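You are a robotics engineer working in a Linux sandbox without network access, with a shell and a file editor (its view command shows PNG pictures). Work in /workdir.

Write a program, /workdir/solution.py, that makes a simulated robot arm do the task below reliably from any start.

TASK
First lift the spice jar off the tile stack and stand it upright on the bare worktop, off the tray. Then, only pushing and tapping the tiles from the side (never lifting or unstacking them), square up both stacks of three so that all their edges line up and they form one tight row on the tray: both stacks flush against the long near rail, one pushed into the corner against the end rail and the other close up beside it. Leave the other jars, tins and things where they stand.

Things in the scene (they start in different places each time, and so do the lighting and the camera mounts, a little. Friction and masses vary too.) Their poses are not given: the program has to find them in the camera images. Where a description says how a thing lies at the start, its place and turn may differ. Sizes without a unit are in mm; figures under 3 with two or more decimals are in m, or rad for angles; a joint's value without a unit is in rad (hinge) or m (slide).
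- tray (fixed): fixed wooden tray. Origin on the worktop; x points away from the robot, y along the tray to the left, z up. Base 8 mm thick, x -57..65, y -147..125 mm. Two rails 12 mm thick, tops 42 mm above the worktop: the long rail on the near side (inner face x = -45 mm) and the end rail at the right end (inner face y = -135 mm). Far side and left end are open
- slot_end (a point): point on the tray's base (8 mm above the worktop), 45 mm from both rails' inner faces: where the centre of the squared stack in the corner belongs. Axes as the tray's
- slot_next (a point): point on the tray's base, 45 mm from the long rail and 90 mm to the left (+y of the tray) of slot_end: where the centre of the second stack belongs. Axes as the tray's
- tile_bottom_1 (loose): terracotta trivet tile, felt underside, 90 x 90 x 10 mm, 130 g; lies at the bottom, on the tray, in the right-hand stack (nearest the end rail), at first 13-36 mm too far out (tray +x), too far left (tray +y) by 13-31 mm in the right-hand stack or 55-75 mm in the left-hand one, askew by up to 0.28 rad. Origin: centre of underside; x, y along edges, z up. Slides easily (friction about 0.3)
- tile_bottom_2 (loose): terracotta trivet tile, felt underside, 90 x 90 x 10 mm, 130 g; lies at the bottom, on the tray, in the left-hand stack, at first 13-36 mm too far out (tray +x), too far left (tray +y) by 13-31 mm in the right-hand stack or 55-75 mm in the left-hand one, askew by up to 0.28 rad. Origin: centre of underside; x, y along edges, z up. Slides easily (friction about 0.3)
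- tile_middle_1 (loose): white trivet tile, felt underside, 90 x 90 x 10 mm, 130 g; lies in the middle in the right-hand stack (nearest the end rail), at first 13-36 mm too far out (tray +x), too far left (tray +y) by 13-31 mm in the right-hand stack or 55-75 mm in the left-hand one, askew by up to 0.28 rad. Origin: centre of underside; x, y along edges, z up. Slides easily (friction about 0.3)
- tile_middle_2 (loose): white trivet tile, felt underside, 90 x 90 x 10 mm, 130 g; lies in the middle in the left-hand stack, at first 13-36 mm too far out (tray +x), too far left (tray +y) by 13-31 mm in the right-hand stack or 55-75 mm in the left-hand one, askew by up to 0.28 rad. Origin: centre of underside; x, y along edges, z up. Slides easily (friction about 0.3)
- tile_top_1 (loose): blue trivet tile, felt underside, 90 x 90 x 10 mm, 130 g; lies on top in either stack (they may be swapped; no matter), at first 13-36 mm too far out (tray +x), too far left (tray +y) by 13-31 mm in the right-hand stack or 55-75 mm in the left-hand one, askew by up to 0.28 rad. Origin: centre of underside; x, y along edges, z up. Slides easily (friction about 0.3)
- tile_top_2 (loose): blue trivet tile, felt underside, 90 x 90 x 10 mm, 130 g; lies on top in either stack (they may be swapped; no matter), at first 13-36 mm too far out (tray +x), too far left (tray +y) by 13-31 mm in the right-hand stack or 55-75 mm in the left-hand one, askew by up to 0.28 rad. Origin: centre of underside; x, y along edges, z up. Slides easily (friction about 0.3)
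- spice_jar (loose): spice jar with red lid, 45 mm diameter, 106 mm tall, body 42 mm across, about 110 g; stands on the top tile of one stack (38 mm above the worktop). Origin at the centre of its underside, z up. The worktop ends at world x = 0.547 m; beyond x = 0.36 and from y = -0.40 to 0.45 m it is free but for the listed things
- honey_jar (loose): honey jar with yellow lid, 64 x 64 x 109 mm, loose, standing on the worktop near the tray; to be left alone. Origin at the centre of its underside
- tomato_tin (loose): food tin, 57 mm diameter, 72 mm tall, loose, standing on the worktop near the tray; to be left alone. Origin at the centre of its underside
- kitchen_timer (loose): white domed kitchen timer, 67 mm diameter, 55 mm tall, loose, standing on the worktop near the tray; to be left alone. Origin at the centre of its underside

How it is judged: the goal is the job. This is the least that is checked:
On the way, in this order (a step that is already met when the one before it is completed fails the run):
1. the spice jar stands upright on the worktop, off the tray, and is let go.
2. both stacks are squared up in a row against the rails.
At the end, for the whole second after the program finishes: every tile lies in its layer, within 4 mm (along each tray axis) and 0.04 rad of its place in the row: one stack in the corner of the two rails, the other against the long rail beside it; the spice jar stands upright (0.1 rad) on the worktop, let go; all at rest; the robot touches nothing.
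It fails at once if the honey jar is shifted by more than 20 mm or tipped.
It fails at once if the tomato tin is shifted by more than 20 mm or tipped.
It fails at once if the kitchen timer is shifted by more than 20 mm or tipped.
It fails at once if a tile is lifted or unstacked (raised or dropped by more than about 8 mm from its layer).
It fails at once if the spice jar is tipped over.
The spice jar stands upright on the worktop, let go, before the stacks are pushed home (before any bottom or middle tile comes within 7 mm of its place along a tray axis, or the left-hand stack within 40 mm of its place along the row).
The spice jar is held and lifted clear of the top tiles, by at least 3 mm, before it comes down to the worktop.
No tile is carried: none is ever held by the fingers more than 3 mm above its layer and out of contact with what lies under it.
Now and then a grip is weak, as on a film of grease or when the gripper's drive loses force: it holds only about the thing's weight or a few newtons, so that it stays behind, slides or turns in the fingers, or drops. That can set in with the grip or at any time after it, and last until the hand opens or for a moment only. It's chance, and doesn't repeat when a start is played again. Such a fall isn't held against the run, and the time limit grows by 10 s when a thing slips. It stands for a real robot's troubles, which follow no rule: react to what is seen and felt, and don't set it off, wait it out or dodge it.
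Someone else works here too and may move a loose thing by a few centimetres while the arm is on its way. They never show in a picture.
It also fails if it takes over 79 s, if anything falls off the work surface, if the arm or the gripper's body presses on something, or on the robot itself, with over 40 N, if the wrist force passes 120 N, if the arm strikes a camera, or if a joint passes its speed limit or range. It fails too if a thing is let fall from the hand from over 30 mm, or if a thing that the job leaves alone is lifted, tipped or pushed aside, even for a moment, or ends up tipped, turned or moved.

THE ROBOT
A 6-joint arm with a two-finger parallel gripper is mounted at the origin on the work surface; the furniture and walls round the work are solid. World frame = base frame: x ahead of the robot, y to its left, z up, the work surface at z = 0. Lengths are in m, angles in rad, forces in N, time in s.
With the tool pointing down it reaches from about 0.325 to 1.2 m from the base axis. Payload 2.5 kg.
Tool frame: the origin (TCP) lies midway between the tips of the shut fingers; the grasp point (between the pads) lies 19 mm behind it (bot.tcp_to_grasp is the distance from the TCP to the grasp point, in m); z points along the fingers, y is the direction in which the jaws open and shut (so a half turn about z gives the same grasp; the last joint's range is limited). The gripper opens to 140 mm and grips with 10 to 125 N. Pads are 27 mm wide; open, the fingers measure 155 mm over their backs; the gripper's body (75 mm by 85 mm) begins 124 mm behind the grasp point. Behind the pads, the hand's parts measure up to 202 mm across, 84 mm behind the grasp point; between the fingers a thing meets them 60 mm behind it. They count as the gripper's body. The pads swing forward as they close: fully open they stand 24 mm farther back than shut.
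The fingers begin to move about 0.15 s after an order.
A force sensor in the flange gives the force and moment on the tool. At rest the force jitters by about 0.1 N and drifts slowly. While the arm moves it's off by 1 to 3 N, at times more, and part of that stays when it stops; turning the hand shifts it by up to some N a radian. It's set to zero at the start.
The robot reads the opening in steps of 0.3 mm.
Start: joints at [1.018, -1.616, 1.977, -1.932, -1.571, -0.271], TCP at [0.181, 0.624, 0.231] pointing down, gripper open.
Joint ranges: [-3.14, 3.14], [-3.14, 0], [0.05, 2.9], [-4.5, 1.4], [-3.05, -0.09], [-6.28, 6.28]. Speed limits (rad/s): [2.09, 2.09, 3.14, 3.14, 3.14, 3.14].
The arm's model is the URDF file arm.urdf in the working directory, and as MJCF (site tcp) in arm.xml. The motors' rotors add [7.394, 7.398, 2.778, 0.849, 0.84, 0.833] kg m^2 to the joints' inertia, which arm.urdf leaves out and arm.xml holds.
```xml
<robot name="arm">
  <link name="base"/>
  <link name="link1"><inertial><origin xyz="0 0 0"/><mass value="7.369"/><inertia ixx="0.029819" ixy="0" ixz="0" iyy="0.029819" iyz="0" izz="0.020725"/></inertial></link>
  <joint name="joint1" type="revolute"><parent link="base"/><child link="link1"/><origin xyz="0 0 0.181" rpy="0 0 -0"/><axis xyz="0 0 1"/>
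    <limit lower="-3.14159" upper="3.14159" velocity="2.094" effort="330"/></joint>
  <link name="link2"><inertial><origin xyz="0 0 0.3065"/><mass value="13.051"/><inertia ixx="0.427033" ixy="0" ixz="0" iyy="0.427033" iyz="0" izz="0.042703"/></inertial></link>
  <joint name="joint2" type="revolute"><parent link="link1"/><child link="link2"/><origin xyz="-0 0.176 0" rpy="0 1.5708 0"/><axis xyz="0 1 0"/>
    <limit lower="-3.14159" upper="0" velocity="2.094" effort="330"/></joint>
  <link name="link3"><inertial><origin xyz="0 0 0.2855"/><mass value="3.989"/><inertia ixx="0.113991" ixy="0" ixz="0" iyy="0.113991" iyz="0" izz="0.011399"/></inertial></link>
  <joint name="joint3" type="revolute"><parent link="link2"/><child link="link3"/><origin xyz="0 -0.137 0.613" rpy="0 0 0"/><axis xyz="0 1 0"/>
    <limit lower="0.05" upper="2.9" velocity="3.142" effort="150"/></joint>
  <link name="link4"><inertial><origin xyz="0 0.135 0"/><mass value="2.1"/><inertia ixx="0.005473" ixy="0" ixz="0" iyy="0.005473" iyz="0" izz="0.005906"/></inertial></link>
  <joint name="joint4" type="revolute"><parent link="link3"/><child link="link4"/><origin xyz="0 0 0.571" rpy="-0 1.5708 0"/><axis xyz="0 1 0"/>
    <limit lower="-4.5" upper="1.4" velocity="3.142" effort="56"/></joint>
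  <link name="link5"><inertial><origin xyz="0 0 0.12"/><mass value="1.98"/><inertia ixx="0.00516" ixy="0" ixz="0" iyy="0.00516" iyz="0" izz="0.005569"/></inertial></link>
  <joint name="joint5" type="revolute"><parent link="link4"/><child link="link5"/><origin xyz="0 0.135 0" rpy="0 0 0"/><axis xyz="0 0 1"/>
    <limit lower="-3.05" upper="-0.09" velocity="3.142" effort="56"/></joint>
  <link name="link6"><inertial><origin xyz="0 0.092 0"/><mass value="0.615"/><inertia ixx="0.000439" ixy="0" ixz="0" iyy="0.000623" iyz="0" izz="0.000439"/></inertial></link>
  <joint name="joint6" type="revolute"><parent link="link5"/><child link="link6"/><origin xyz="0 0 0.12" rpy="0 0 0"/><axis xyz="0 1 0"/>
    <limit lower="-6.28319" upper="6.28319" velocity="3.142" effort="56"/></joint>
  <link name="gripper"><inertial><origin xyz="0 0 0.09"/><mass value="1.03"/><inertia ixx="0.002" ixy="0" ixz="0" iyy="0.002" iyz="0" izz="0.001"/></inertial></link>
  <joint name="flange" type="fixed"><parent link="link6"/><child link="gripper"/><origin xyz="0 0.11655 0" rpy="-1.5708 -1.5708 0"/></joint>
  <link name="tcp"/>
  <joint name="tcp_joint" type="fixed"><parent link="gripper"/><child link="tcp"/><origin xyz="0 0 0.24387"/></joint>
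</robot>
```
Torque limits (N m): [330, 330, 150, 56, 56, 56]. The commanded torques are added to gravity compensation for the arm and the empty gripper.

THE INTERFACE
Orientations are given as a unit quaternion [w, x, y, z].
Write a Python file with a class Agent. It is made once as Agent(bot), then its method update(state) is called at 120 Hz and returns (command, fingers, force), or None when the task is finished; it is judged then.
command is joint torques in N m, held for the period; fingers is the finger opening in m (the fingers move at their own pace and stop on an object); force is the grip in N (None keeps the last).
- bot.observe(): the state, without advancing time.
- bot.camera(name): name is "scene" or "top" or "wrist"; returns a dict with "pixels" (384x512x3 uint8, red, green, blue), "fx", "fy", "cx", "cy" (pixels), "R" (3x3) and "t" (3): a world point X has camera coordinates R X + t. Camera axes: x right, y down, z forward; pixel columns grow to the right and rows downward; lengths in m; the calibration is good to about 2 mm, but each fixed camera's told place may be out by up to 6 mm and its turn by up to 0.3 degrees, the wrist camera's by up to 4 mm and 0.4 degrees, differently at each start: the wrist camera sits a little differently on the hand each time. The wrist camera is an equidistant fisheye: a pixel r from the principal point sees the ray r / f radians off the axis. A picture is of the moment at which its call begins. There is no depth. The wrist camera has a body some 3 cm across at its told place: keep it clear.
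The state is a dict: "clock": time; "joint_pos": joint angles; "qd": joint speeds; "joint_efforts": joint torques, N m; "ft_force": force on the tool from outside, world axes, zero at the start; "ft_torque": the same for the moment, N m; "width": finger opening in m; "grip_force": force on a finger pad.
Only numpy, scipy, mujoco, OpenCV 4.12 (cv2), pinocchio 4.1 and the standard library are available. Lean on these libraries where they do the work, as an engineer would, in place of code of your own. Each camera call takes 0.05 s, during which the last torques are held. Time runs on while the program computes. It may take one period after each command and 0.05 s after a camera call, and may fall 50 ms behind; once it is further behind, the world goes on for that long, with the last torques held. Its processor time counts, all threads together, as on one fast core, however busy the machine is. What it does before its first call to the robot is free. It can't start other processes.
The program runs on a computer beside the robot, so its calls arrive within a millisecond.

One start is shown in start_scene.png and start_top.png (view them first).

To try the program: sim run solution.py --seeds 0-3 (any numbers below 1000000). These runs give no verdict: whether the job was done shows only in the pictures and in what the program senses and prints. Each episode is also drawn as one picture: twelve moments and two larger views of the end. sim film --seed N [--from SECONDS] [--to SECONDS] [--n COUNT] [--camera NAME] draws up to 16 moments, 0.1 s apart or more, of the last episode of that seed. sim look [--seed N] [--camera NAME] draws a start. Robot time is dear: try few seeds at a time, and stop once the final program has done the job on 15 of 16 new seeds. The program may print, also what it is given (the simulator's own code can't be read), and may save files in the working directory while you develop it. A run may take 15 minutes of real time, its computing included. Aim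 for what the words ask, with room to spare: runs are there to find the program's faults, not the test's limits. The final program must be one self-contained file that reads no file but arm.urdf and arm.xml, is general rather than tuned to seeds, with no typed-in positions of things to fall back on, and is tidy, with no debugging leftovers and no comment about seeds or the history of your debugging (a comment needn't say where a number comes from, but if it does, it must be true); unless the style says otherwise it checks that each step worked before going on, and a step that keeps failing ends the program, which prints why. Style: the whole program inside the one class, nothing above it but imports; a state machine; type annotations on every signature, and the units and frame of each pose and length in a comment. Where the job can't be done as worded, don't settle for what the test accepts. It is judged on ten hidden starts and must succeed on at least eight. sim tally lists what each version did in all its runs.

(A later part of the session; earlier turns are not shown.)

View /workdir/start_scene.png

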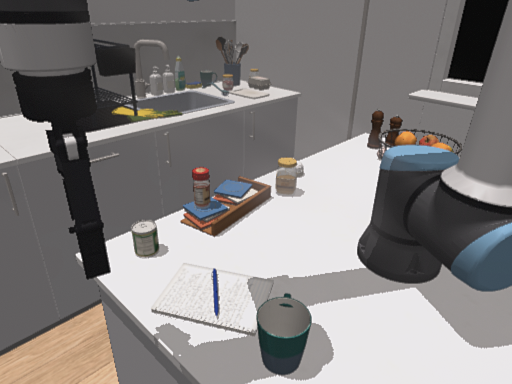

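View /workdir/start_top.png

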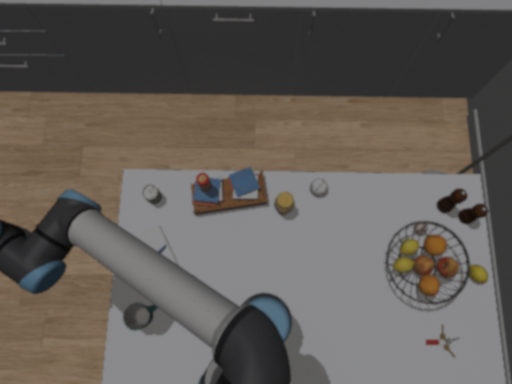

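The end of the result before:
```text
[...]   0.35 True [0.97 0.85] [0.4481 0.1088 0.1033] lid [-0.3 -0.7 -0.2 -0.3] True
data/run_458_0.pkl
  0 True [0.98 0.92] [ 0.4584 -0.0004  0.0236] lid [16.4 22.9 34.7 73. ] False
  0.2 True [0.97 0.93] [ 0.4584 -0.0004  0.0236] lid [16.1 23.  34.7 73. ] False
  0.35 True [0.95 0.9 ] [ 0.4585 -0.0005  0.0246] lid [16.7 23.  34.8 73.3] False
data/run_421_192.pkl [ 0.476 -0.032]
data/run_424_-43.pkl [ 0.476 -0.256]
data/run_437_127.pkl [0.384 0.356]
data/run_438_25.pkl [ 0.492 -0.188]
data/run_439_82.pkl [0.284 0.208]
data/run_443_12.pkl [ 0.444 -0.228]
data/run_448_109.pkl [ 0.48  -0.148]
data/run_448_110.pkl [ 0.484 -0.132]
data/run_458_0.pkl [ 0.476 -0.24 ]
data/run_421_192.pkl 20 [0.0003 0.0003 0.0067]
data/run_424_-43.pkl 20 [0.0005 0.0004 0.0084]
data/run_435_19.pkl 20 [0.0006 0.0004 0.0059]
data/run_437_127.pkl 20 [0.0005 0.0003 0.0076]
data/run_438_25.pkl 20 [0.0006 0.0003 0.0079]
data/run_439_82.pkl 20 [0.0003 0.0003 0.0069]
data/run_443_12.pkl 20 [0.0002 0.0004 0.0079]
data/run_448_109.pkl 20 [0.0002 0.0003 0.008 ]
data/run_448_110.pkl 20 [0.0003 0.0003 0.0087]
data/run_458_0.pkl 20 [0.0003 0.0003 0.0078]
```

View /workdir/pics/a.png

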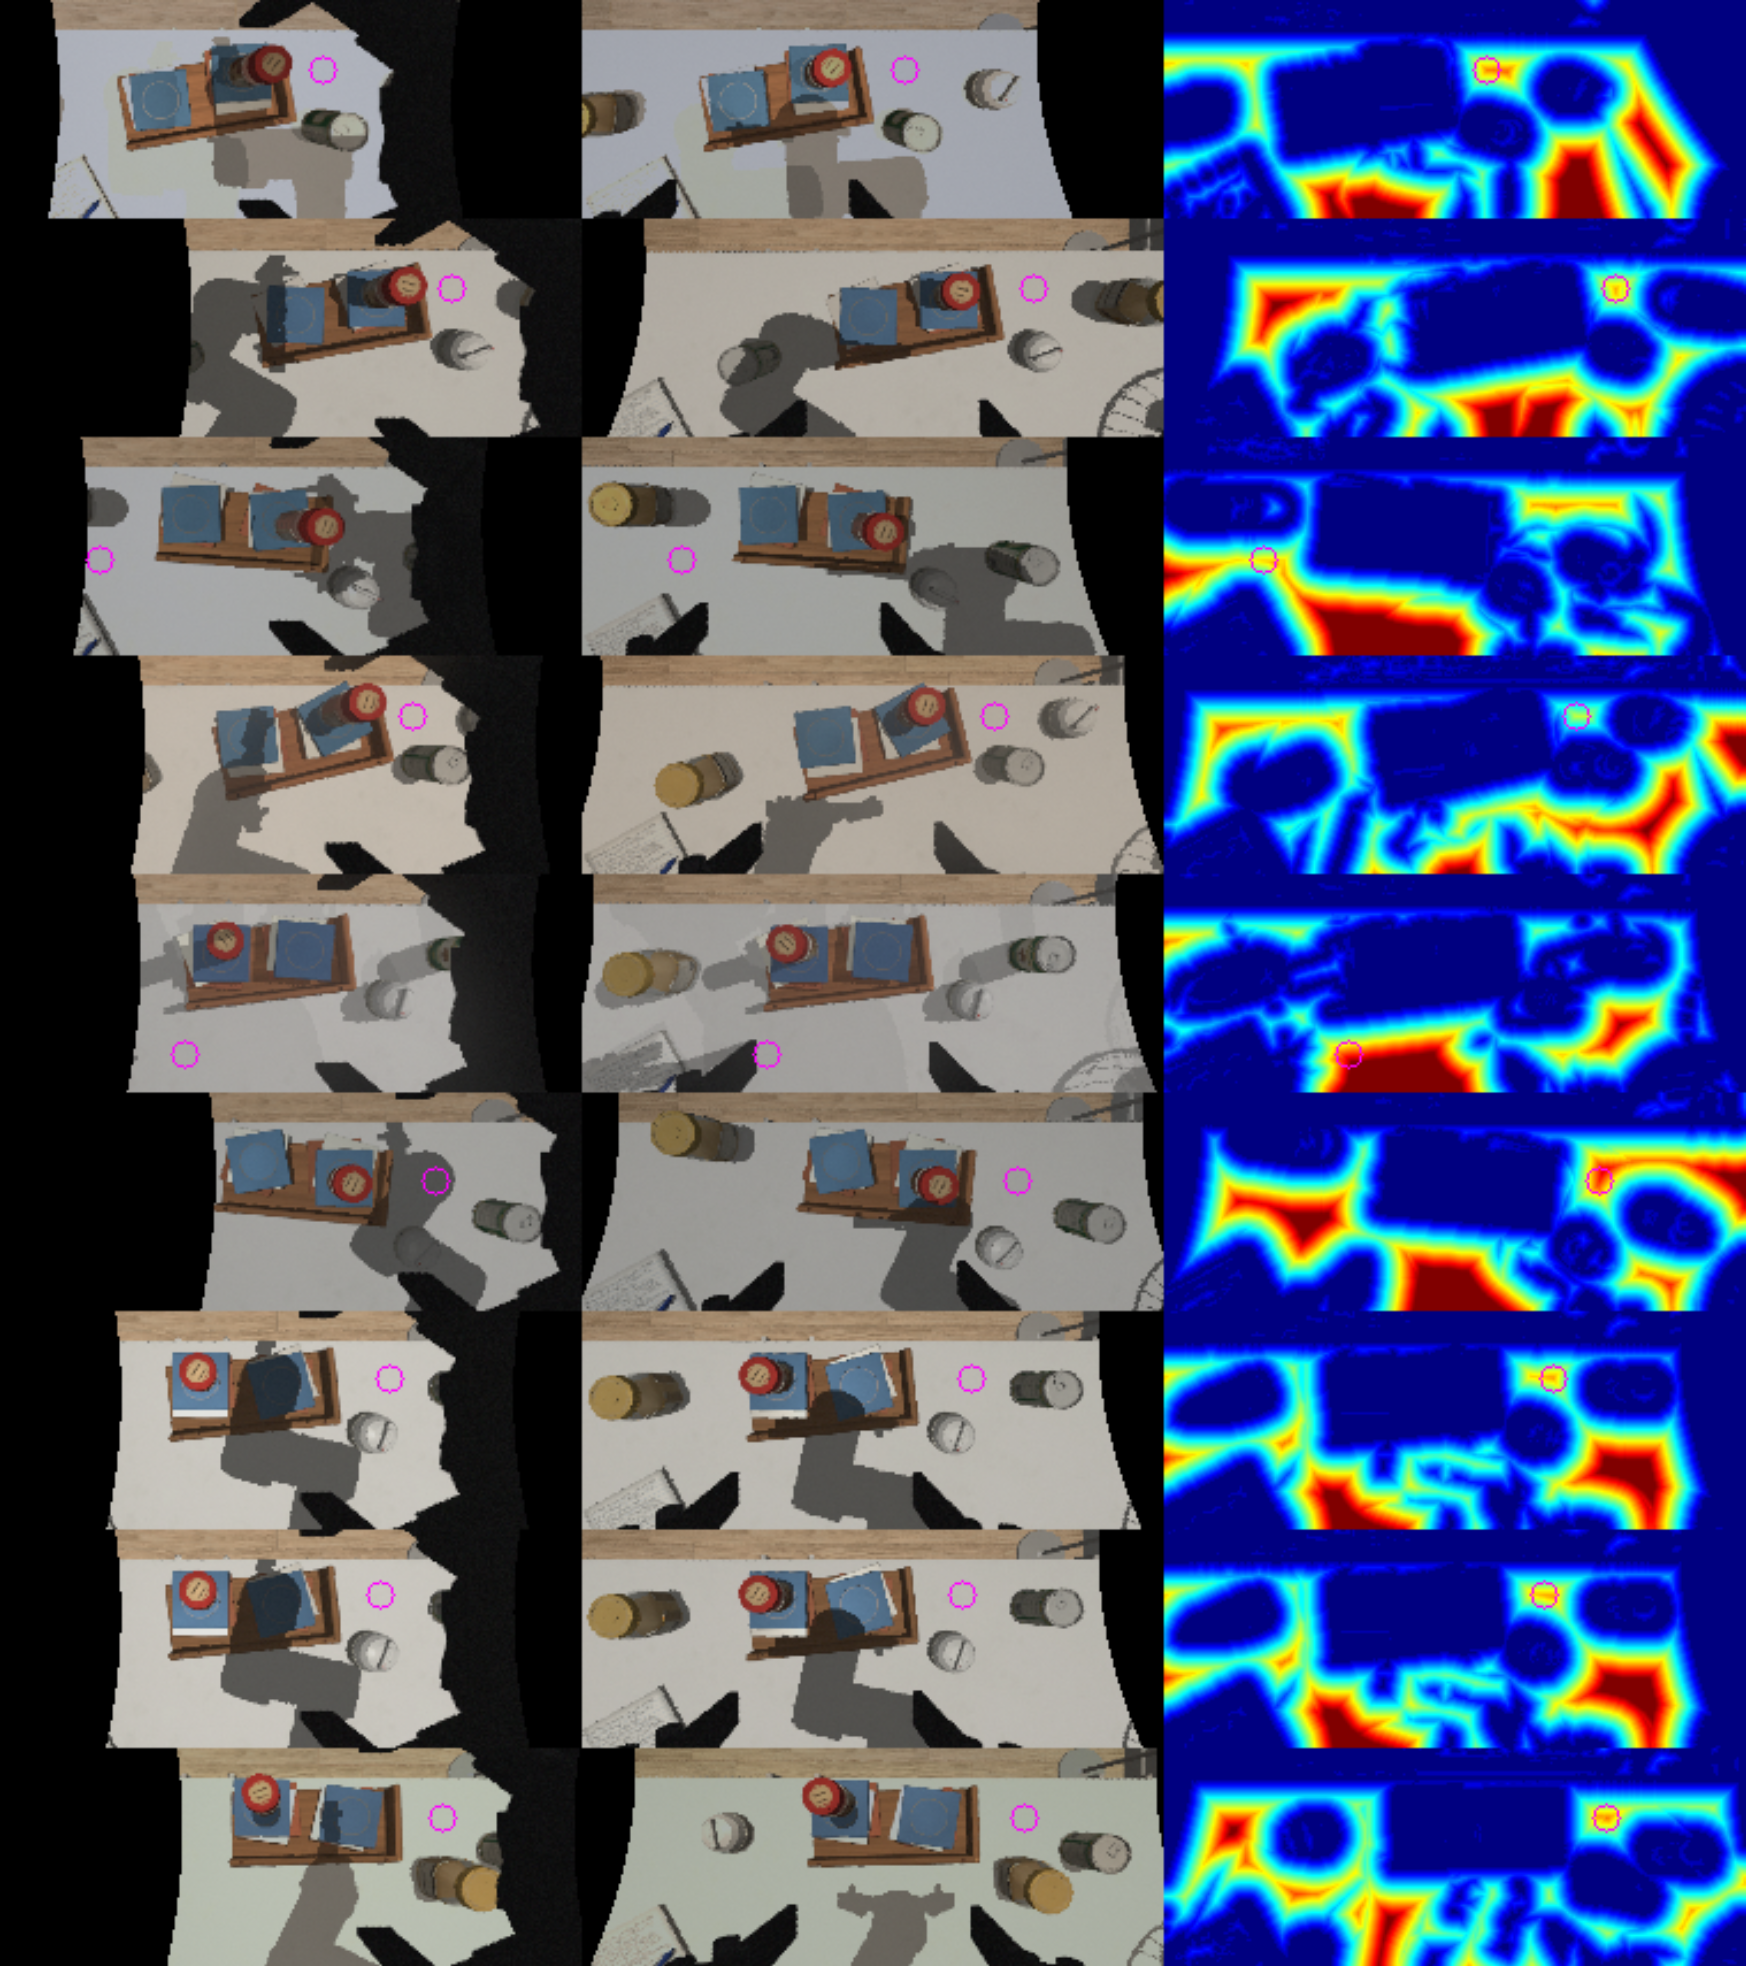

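```bash
cd /workdir; sed -i '/self.last_share = shares/d' solution.py; awk 'length>100{print FILENAME": "FNR}' solution.py; sim run solution.py --seeds 211,212; sed -n 400,800p solution.py
```

```text
seed 211: ran (43.28 s, 0.09 s of it while the program computed)
  peaks (forces smoothed over 0.04 s; joint_speed as a share of its limit): {'wrist_N': 11.28, 'joint_speed': 0.71}
  printed:
      4.1 s: tray and jar found -> find_jar
      7.7 s: the jar does not rise with the hand -> regrip
     15.4 s: the jar stands upright on the worktop -> square
     41.7 s: top tiles within 0.4 mm and 0.002 rad -> finish
    Done.
seed 212: ran (41.01 s, 0.07 s of it while the program computed)
  peaks (forces smoothed over 0.04 s; joint_speed as a share of its limit): {'wrist_N': 12.96, 'joint_speed': 0.69}
  printed:
      4.4 s: tray and jar found -> find_jar
     12.7 s: the jar stands upright on the worktop -> square
     39.4 s: top tiles within 0.7 mm and 0.006 rad -> finish
    Done.
seed 211 drawn, picture: /workdir/pics/film_37_211.png
seed 212 drawn, picture: /workdir/pics/film_37_212.png
2 run
    # ------------------------------------------------------------------ motion

    def _wait(self, duration: float) -> Generator[None, None, None]:
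        end = self.state["clock"] + duration
        while self.state["clock"] < end:
            yield

    def _await_fingers(self) -> Generator[None, None, None]:
        """Waits until the fingers have reached their opening or stopped on something."""
        begun = self.state["clock"]
        while abs(self.state["width"] - self.width) > 0.002:
            before = self.state["width"]
            yield from self._wait(0.1)
            waited = self.state["clock"] - begun
            if waited > 2.0 or (waited > 0.4 and abs(self.state["width"] - before) < 0.0005):
                break

    def _move(self, goal: Any, pace: float = 1.0, watch_jar: bool = False,
              blocked: Callable[[], bool] | None = None) -> Generator[None, None, bool]:
        """Straight minimum-jerk move to a hand pose. False if it was cut short."""
        start = self.pose.copy()
        step = np.asarray(goal) - start
        length = np.linalg.norm(step[:3])
        duration = max(0.1, np.sqrt(3.0 * length), length / 0.28,
                       np.sqrt(1.1 * abs(step[3])), abs(step[3]) / 1.2) / pace
        begun = looked = self.state["clock"]
        phase = 0.0
        while phase < 1:
            stop = blocked is not None and blocked()
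            if watch_jar and not stop and self.state["clock"] > looked + 0.06:
                stop = yield from self._slipped()
                looked = self.state["clock"]
            if stop:
                yield from self._halt()
                return False
            phase = min(1.0, (self.state["clock"] - begun) / duration)
            self.pose = start + step * phase**3 * (10 - 15 * phase + 6 * phase**2)
            self.velocity = step * 30 * (phase * (1 - phase))**2 / duration
            yield
        return True

    def _halt(self) -> Generator[None, None, None]:
        """Brakes hard and evenly from where the hand is."""
        self.pose = self._hand_pose()
        steps = 2 + int(np.linalg.norm(self.velocity[:3]) / (3.0 * self.PERIOD))
        for velocity in np.linspace(self.velocity, np.zeros(4), steps):
            self.velocity = velocity
            self.pose = self.pose + velocity * self.PERIOD
            yield

    def _rise(self, height: float) -> Generator[None, None, None]:
        """Moves the TCP straight up or down to a world z (m)."""
        yield from self._move([*self.pose[:2], height, self.pose[3]])

    def _lower(self, height: float) -> Generator[None, None, bool]:
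        """Lowers the TCP to a world z (m); on meeting anything, goes back up and says False."""
        yield from self._wait(0.08)
        top, tare = self.pose[2], self.force[2]
        if (yield from self._move([*self.pose[:2], height, self.pose[3]], pace=0.5,
                                  blocked=lambda: self.force[2] - tare > self.TOUCH_FORCE)):
            return True
        yield from self._rise(top)
        return False

    def _press(self, direction: np.ndarray, distance: float, force: float,
               overrun: float = 0.008) -> Generator[None, None, bool]:
        """Advances along a world direction until resisted with the given force (N).

        Creeps the last bit before the expected distance (m) and gives up an overrun (m) past it.
        """
        yield from self._wait(0.1)
        start, tare = self.pose.copy(), self.force.copy()
        heading = np.append(direction, 0.0)
        travel = speed = 0.0
        firm = False
        while not firm and travel < distance + overrun:
            wanted = np.clip(5.0 * (distance - 0.002 - travel), 0.012, 0.06)  # m/s
            speed = min(wanted, speed + 0.4 * self.PERIOD)
            travel += speed * self.PERIOD
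            self.pose, self.velocity = start + travel * heading, speed * heading
            yield
            firm = (tare - self.force) @ direction > force
        self.velocity = np.zeros(4)
        return firm

    # ----------------------------------------------------------------- control

    def _kinematics(self, q: np.ndarray) -> tuple[np.ndarray, np.ndarray, np.ndarray]:
        """The TCP's position (m), axes and Jacobian in the world frame."""
        self.data.qpos[:] = q
        mujoco.mj_kinematics(self.model, self.data)
        mujoco.mj_comPos(self.model, self.data)
        site = self.data.site("tcp")
        jacobian = np.zeros((6, 6))
        mujoco.mj_jacSite(self.model, self.data, jacobian[:3], jacobian[3:], site.id)
        return site.xpos.copy(), site.xmat.reshape(3, 3).copy(), jacobian

    def _hand_pose(self) -> np.ndarray:
        """The measured hand pose."""
        position, axes, _ = self._kinematics(self.state["joint_pos"])
        return np.append(position, np.arctan2(axes[1, 0], axes[0, 0]))

    def _torques(self) -> np.ndarray:
        """Computed-torque tracking of the commanded hand pose, N m."""
        cos, sin = np.cos(self.pose[3]), np.sin(self.pose[3])
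        wanted = np.array([[cos, sin, 0], [sin, -cos, 0], [0, 0, -1]])
        for _ in range(2):
            position, axes, jacobian = self._kinematics(self.q_ref)
            turn = cv2.Rodrigues(wanted @ axes.T)[0].ravel()
            self.q_ref += np.linalg.solve(jacobian, np.append(self.pose[:3] - position, turn))
        qd_ref = np.linalg.solve(jacobian, [*self.velocity[:3], 0, 0, self.velocity[3]])
        qdd_ref = np.clip((qd_ref - self.qd_ref) / self.PERIOD, -8, 8)
        self.qd_ref = qd_ref

        self.data.qpos[:] = self.state["joint_pos"]
        self.data.qvel[:] = self.state["qd"]
        mujoco.mj_forward(self.model, self.data)
        inertia = np.zeros((6, 6))
        mujoco.mj_fullM(self.model, self.data, inertia)
        feedback = inertia @ (self.STIFFNESS * (self.q_ref - self.data.qpos)
                              + self.DAMPING * (qd_ref - self.data.qvel))
        self.mean_feedback += 0.05 * (feedback - self.mean_feedback)
        if self.coasting:  # these torques will be held for a while, so leave the jitter out
            feedback = self.mean_feedback
        return inertia @ qdd_ref + feedback + self.data.qfrc_bias

    # ---------------------------------------------------------------- geometry

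    @staticmethod
    def _into_frame(points: np.ndarray, frame: np.ndarray) -> np.ndarray:
        """World xy points (m) in the frame that has the given flat pose."""
        cos, sin = np.cos(frame[2]), np.sin(frame[2])
        return (points - frame[:2]) @ np.array([[cos, -sin], [sin, cos]])

    def _to_tray(self, points: np.ndarray) -> np.ndarray:
        return self._into_frame(points, self.tray)

    def _to_world(self, points: np.ndarray) -> np.ndarray:
        """Tray xy points (m) in the world frame."""
        return self._into_frame(points, np.array([0, 0, -self.tray[2]])) + self.tray[:2]

    @staticmethod
    def _box_distance(points: np.ndarray, box: tuple | np.ndarray) -> np.ndarray:
        """Distance (m) of xy points from a box in the same frame; negative inside it."""
        x = np.maximum(box[0] - points[..., 0], points[..., 0] - box[1])
        y = np.maximum(box[2] - points[..., 1], points[..., 1] - box[3])
        return np.where((x > 0) & (y > 0), np.hypot(x, y), np.maximum(x, y))

    def _tray_room(self, points: np.ndarray) -> np.ndarray:
        """Distance (m) of world xy points from the tray and from the pushing hand's way."""
        local = self._to_tray(points)
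        return np.minimum(self._box_distance(local, self.TILES_BOX),
                          self._box_distance(local, self.LANE_BOX))

    def _map_cells(self) -> np.ndarray:
        """World xy (m) of every cell of the worktop map."""
        x = np.arange(*self.MAP_BOX[:2], self.MAP_CELL)
        y = np.arange(*self.MAP_BOX[2:], self.MAP_CELL)
        return np.stack(np.meshgrid(x, y, indexing="ij"), axis=-1)

    def _choose_spot(self) -> np.ndarray | None:
        """A near and roomy place for the jar with a clear straight way to it (m, world xy)."""
        cells = self._map_cells()
        room = np.minimum(self.room, self._tray_room(cells) + 0.020)
        usable = (room > self.LEAST_ROOM) & (self._tray_room(cells) > self.LID_RADIUS + 0.015)
        usable &= np.linalg.norm(cells, axis=-1) > self.LEAST_REACH
        usable &= self._box_distance(cells, self.PLACE_BOX) < 0
        spots, room = cells[usable], room[usable]
        ways = np.linspace(self.jar[:2], spots, 30)  # m, world xy
        index = np.rint((ways - cells[0, 0]) / self.MAP_CELL).astype(int)
        way_room = self.room[index[..., 0], index[..., 1]]
        # Close to the tray the map shows the tray itself, which the jar passes over.
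        way_room[way_room > self._box_distance(self._to_tray(ways), self.TILES_BOX) - 0.025] = 1
        room = np.minimum(room, way_room.min(axis=0) + 0.010)
        spots, room = spots[room > self.LEAST_ROOM], room[room > self.LEAST_ROOM]
        if not len(spots):
            return None
        score = np.minimum(room, 0.070) - 0.08 * np.linalg.norm(spots - self.jar[:2], axis=1)
        # The strip known to be free comes first; shadows may hide all of it, though.
        score += self._box_distance(spots, self.FREE_BOX) < -self.LID_RADIUS
        return spots[np.argmax(score)]

    # ------------------------------------------------------------------ vision

    def _look(self, camera: str = "wrist") -> Generator[None, None, SimpleNamespace]:
        """Takes a picture and sorts its pixels by colour."""
        if not self.velocity.any():
            yield from self._wait(0.1)
        self.coasting = True
        yield
        self.coasting = False
        self.state = self.bot.observe()
        view = SimpleNamespace(**self.bot.camera(camera), fisheye=camera == "wrist")
        view.tcp, view.tool_axes, _ = self._kinematics(self.state["joint_pos"])
        self._classify(view)
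        self.state = self.bot.observe()
        return view

    @staticmethod
    def _classify(view: SimpleNamespace) -> None:
        """Adds colour masks to a view, after taking out the light's tint and lens haze."""
        image = cv2.medianBlur(view.pixels, 3).astype(np.float32)
        sample = image[::8, ::8].reshape(-1, 3)
        pale = sample[(np.ptp(sample, axis=1) < 0.2 * sample.max(axis=1)) & (sample[:, 1] > 60)]
        white = np.median(pale, axis=0) if len(pale) else np.ones(3)
        balanced = cv2.transform(image, np.diag(white.mean() / white))
        # Haze lifts the darkest colour channel nearby, which is otherwise almost black.
        red, green, blue = cv2.split(balanced)
        darkest = cv2.erode(np.minimum(np.minimum(red, green), blue), np.ones((61, 61), np.uint8))
        haze = np.where(darkest < 60, 0.75 * darkest, 0)
        hue, saturation, value = cv2.split(cv2.cvtColor(balanced, cv2.COLOR_RGB2HSV))
        view.chroma = saturation * value
        saturation = view.chroma / (value - haze + 1)
        view.hue = np.where(hue > 300, hue - 360, hue)  # degrees
        view.dark = (value - haze < 24) & (view.chroma < 12)
        view.grey = (saturation < 0.28) & ~view.dark
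        bluish = (abs(view.hue - 210) < 25) & (saturation > 0.2) & ~view.dark
        typical = np.median(saturation[bluish]) if bluish.any() else 0.0
        view.blue = bluish & (saturation > min(0.6 * typical, 0.28))
        view.wood = (abs(view.hue - 25) < 13) & (saturation > 0.32) & ~view.dark
        view.red = (abs(view.hue) < 10) & (saturation > 0.50) & ~view.dark

    def _camera_pose(self, view: SimpleNamespace) -> tuple[np.ndarray, np.ndarray]:
        """The camera's position (m) and axes in the world frame, its mount corrected."""
        error = self.mount_error if view.fisheye else np.zeros(6)
        return view.R.T @ (error[:3] - view.t), view.R.T @ cv2.Rodrigues(error[3:])[0]

    def _on_plane(self, view: SimpleNamespace, pixels: np.ndarray, height: Any) -> np.ndarray:
        """World xy (m) where the rays of pixels (column, row) meet one or several world z."""
        flat = (pixels - [view.cx, view.cy]) / [view.fx, view.fy]
        rays = np.column_stack([flat, np.ones(len(flat))])
        if view.fisheye:
            angle = np.linalg.norm(flat, axis=1)
            rays = np.column_stack([flat * np.sinc(angle / np.pi)[:, None], np.cos(angle)])
        origin, axes = self._camera_pose(view)
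        rays = rays @ axes.T
        slopes = rays[:, :2] / np.minimum(rays[:, 2:], -1e-3)
        return origin[:2] + np.multiply.outer(np.asarray(height) - origin[2], slopes)

    def _sample(self, view: SimpleNamespace, image: np.ndarray, points: np.ndarray,
                height: float, outside: float) -> np.ndarray:
        """A wrist image's values at a grid of world xy points (m) at a world z (m)."""
        origin, axes = self._camera_pose(view)
        local = (np.dstack([points, np.full(points.shape[:2], height)]) - origin) @ axes
        radius = np.maximum(np.hypot(local[..., 0], local[..., 1]), 1e-9)
        scale = np.arctan2(radius, local[..., 2]) / radius
        pixels = local[..., :2] * scale[..., None] * [view.fx, view.fy] + [view.cx, view.cy]
        return cv2.remap(image.astype(np.float32), pixels.astype(np.float32), None,
                         cv2.INTER_NEAREST, borderValue=outside)

    @staticmethod
    def _grow(mask: np.ndarray, pixels: int) -> np.ndarray:
        return cv2.dilate(mask.astype(np.uint8), np.ones((2 * pixels + 1,) * 2, np.uint8)) > 0

    @staticmethod
    def _outline(mask: np.ndarray, valid: np.ndarray, count: int) -> np.ndarray:
        """About count points (column, row) on a mask's border, only where it is valid."""
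        across = np.argwhere((mask[:, 1:] != mask[:, :-1]) & valid[:, 1:]) + [0, 0.5]
        down = np.argwhere((mask[1:] != mask[:-1]) & valid[1:]) + [0.5, 0]
        points = np.vstack([across, down])[:, ::-1]
        return points[::max(1, len(points) // count)]

    @staticmethod
    def _blobs(mask: np.ndarray, least_area: int) -> list[np.ndarray]:
        """A mask's separate regions with their holes filled, the largest first."""
        contours = cv2.findContours(mask.astype(np.uint8), cv2.RETR_EXTERNAL,
                                    cv2.CHAIN_APPROX_SIMPLE)[0]
        return [cv2.drawContours(np.zeros(mask.shape, np.uint8), [contour], 0, 1, cv2.FILLED) > 0
                for contour in sorted(contours, key=cv2.contourArea, reverse=True)
                if cv2.contourArea(contour) >= least_area]

    @staticmethod
    def _fit(misfit: Callable[[np.ndarray], np.ndarray], guess: np.ndarray, scales: tuple,
             prior: np.ndarray | None = None) -> tuple[np.ndarray, float]:
        """Fits a shape to edge points, ignoring ever nearer outliers (scales, m).

        prior weighs each parameter towards zero. Also gives the share of points that fit.
        """
        def residuals(parameters: np.ndarray, scale: float) -> np.ndarray:
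            error = misfit(parameters)
            error = error / np.hypot(1, error / scale)
            return error if prior is None else np.append(error, prior * parameters)

        for scale in scales:
            guess = least_squares(residuals, guess, args=(scale,), ftol=1e-3, xtol=1e-4,
                                  gtol=None, x_scale="jac", max_nfev=12).x
        return guess, float(np.mean(np.abs(misfit(guess)) < 0.0015))

    def _fit_top_tiles(self, view: SimpleNamespace, least_share: float = 0.4) -> np.ndarray | None:
        """Flat poses (world frame) of the right and left blue tile, if enough border fits."""
        body = np.zeros_like(view.blue)
        for blob in self._blobs(view.blue, 200):
            body |= blob
        inside = self._on_plane(view, np.argwhere(body)[::7, ::-1], self.STACK_TOP)
        inside = inside[self._box_distance(inside, self.FREE_BOX) < 0.05]
        if len(inside) < 200:
            return None
        edge = self._on_plane(view, self._outline(body, ~self._grow(view.dark, 2), 400),
                              [self.STACK_TOP, self.STACK_TOP - self.TILE_THICKNESS])
        square = (-self.TILE_HALF, self.TILE_HALF) * 2

        def misfit(poses: np.ndarray) -> np.ndarray:
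            return np.min([self._box_distance(self._into_frame(edge, pose), square)
                           for pose in poses.reshape(2, 3)], axis=(0, 1))

        left = inside[:, 1] > np.mean(np.percentile(inside[:, 1], [2, 98]))
        guess = [[*inside[side].mean(axis=0), self.tray[2]] for side in (~left, left)]
        poses, share = self._fit(misfit, np.ravel(guess), (0.010, 0.003, 0.001))
        poses = poses.reshape(2, 3)
        poses[:, 2] = (poses[:, 2] + np.pi / 4) % (np.pi / 2) - np.pi / 4
        return poses if share > least_share else None

    def _fit_tray(self, views: list[SimpleNamespace], tiles: np.ndarray) -> bool:
        """Fits the tray's pose and the wrist camera's mount to the tray's outline."""
        row = tiles[1, :2] - tiles[0, :2]
        self.tray = np.array([*tiles[:, :2].mean(axis=0), np.arctan2(-row[0], row[1])])
        self.tray[:2] = self._to_world(-self.STARTS.mean(axis=0))
        outlines = []
        for view in views:
            valid = self._grow(view.grey, 2) & ~self._grow(view.dark | view.blue | view.red, 3)
            pixels = self._outline(view.wood, valid, 2000)
            points = self._on_plane(view, pixels, 0.0)
            near = self._box_distance(self._to_tray(points), self.BASE_BOX) < 0.04
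            pixels = pixels[near & (points[:, 0] < self.FREE_BOX[1] - 0.008)]
            if len(pixels) < 100:
                return False
            # On the tray's outline, unlike round a white tile, the wood lies on the inner side.
            inward = pixels.mean(axis=0) - pixels
            inner = pixels + 3 * inward / np.linalg.norm(inward, axis=1, keepdims=True)
            pixels = pixels[view.wood[tuple(np.rint(inner).astype(int).T[::-1])]]
            outlines.append(pixels[::max(1, len(pixels) // 200)])

        # World z (m) at which a ray may graze the tray.
        heights = [0.0, self.BASE_TOP, self.RAIL_TOP / 2, self.RAIL_TOP - self.RAIL_ROUNDING]

        def misfit(parameters: np.ndarray, extra: float = 0.0) -> np.ndarray:
            """Distance (m) of each ray from the tray with its rails thickened inwards (m)."""
            if len(parameters) > 3:
                self.mount_error = parameters[3:].copy()
            points = self._into_frame(np.hstack([self._on_plane(view, pixels, heights) for
                                                 view, pixels in zip(views, outlines)]), parameters)
            return np.vstack([
                self._box_distance(points[:2], self.BASE_BOX),
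                self._box_distance(points, np.add(self.LONG_RAIL_BOX, [0, extra, 0, 0])),
                self._box_distance(points, np.add(self.END_RAIL_BOX, [0, 0, 0, extra])),
            ]).min(axis=0)

        # Thick rails at first, lest the outline settle on a rail's inner face.
        coarse = partial(misfit, extra=0.030)
        prior = np.array([0, 0, 0, 0.7, 0.7, 0.7, 0.5, 0.5, 0.5])
        self.mount_error = np.zeros(6)
        fit, _ = self._fit(coarse, self.tray, (0.015,))
        outer = np.split(coarse(fit) > -0.018, [len(outlines[0])])
        outlines = [pixels[keep] for pixels, keep in zip(outlines, outer)]
        if min(map(len, outlines)) < 60:
            return False
        fit, _ = self._fit(coarse, np.append(fit, np.zeros(6)), (0.010, 0.004), prior)
        fit, _ = self._fit(misfit, fit, (0.002, 0.001), prior)
        shares = [part.mean() for part in np.split(abs(misfit(fit)) < 0.0015, [len(outlines[0])])]
        self.tray, self.mount_error = fit[:3], fit[3:]
        return min(shares) > 0.65

    def _fit_lid(self, view: SimpleNamespace) -> np.ndarray | None:
        """The centre of the red lid's top (m, world frame), ranged by its apparent size."""
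        valid = ~self._grow(view.dark, 2)
        origin, _ = self._camera_pose(view)
        for blob in self._blobs(view.red, 400)[:4]:
            hull = cv2.convexHull(cv2.findNonZero(blob.astype(np.uint8)))
            disc = cv2.fillConvexPoly(np.zeros(blob.shape, np.uint8), hull, 1) > 0
            pixels = self._outline(blob, valid & self._grow(~disc, 3), 100)
            if len(pixels) < 30:
                continue
            depths = origin[2] - np.array([1.0, 0.0])  # 1 m and 0 m below the camera
            slopes = np.subtract(*self._on_plane(view, pixels, depths))
            middle, spread = cv2.minEnclosingCircle(slopes.astype(np.float32))
            depth = 1.1 * self.LID_RADIUS / spread  # m: the lid's side widens its outline
            guess = origin + depth * np.array([*middle, -1.0])  # m, world frame
            if self._box_distance(guess, self.PLACE_BOX) > 0.07:
                continue

            def misfit(lid: np.ndarray) -> np.ndarray:
                top = origin[:2] + slopes * (origin[2] - lid[2]) - lid[:2]
                drop = np.clip(-np.sum(top * slopes, axis=1) / np.sum(slopes**2, axis=1),
                               0, self.LID_HEIGHT)
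                return np.linalg.norm(top + slopes * drop[:, None], axis=1) - self.LID_RADIUS

            lid, share = self._fit(misfit, guess, (0.003, 0.001))
            if share > 0.6:
                return lid
        return None

    def _standing_jar(self, view: SimpleNamespace) -> np.ndarray | None:
        """The underside (m, world frame) of the jar if it stands upright on a known level."""
        lid = self._fit_lid(view)
        if lid is None:
            return None
        on_tray = self._box_distance(self._to_tray(lid[:2]), self.TILES_BOX) < 0
        levels = np.array([self.STACK_TOP, self.BASE_TOP] if on_tray else [0.0])
        level = levels[np.argmin(abs(levels + self.JAR_HEIGHT - lid[2]))]
        if abs(level + self.JAR_HEIGHT - lid[2]) > 0.016:
            return None
```

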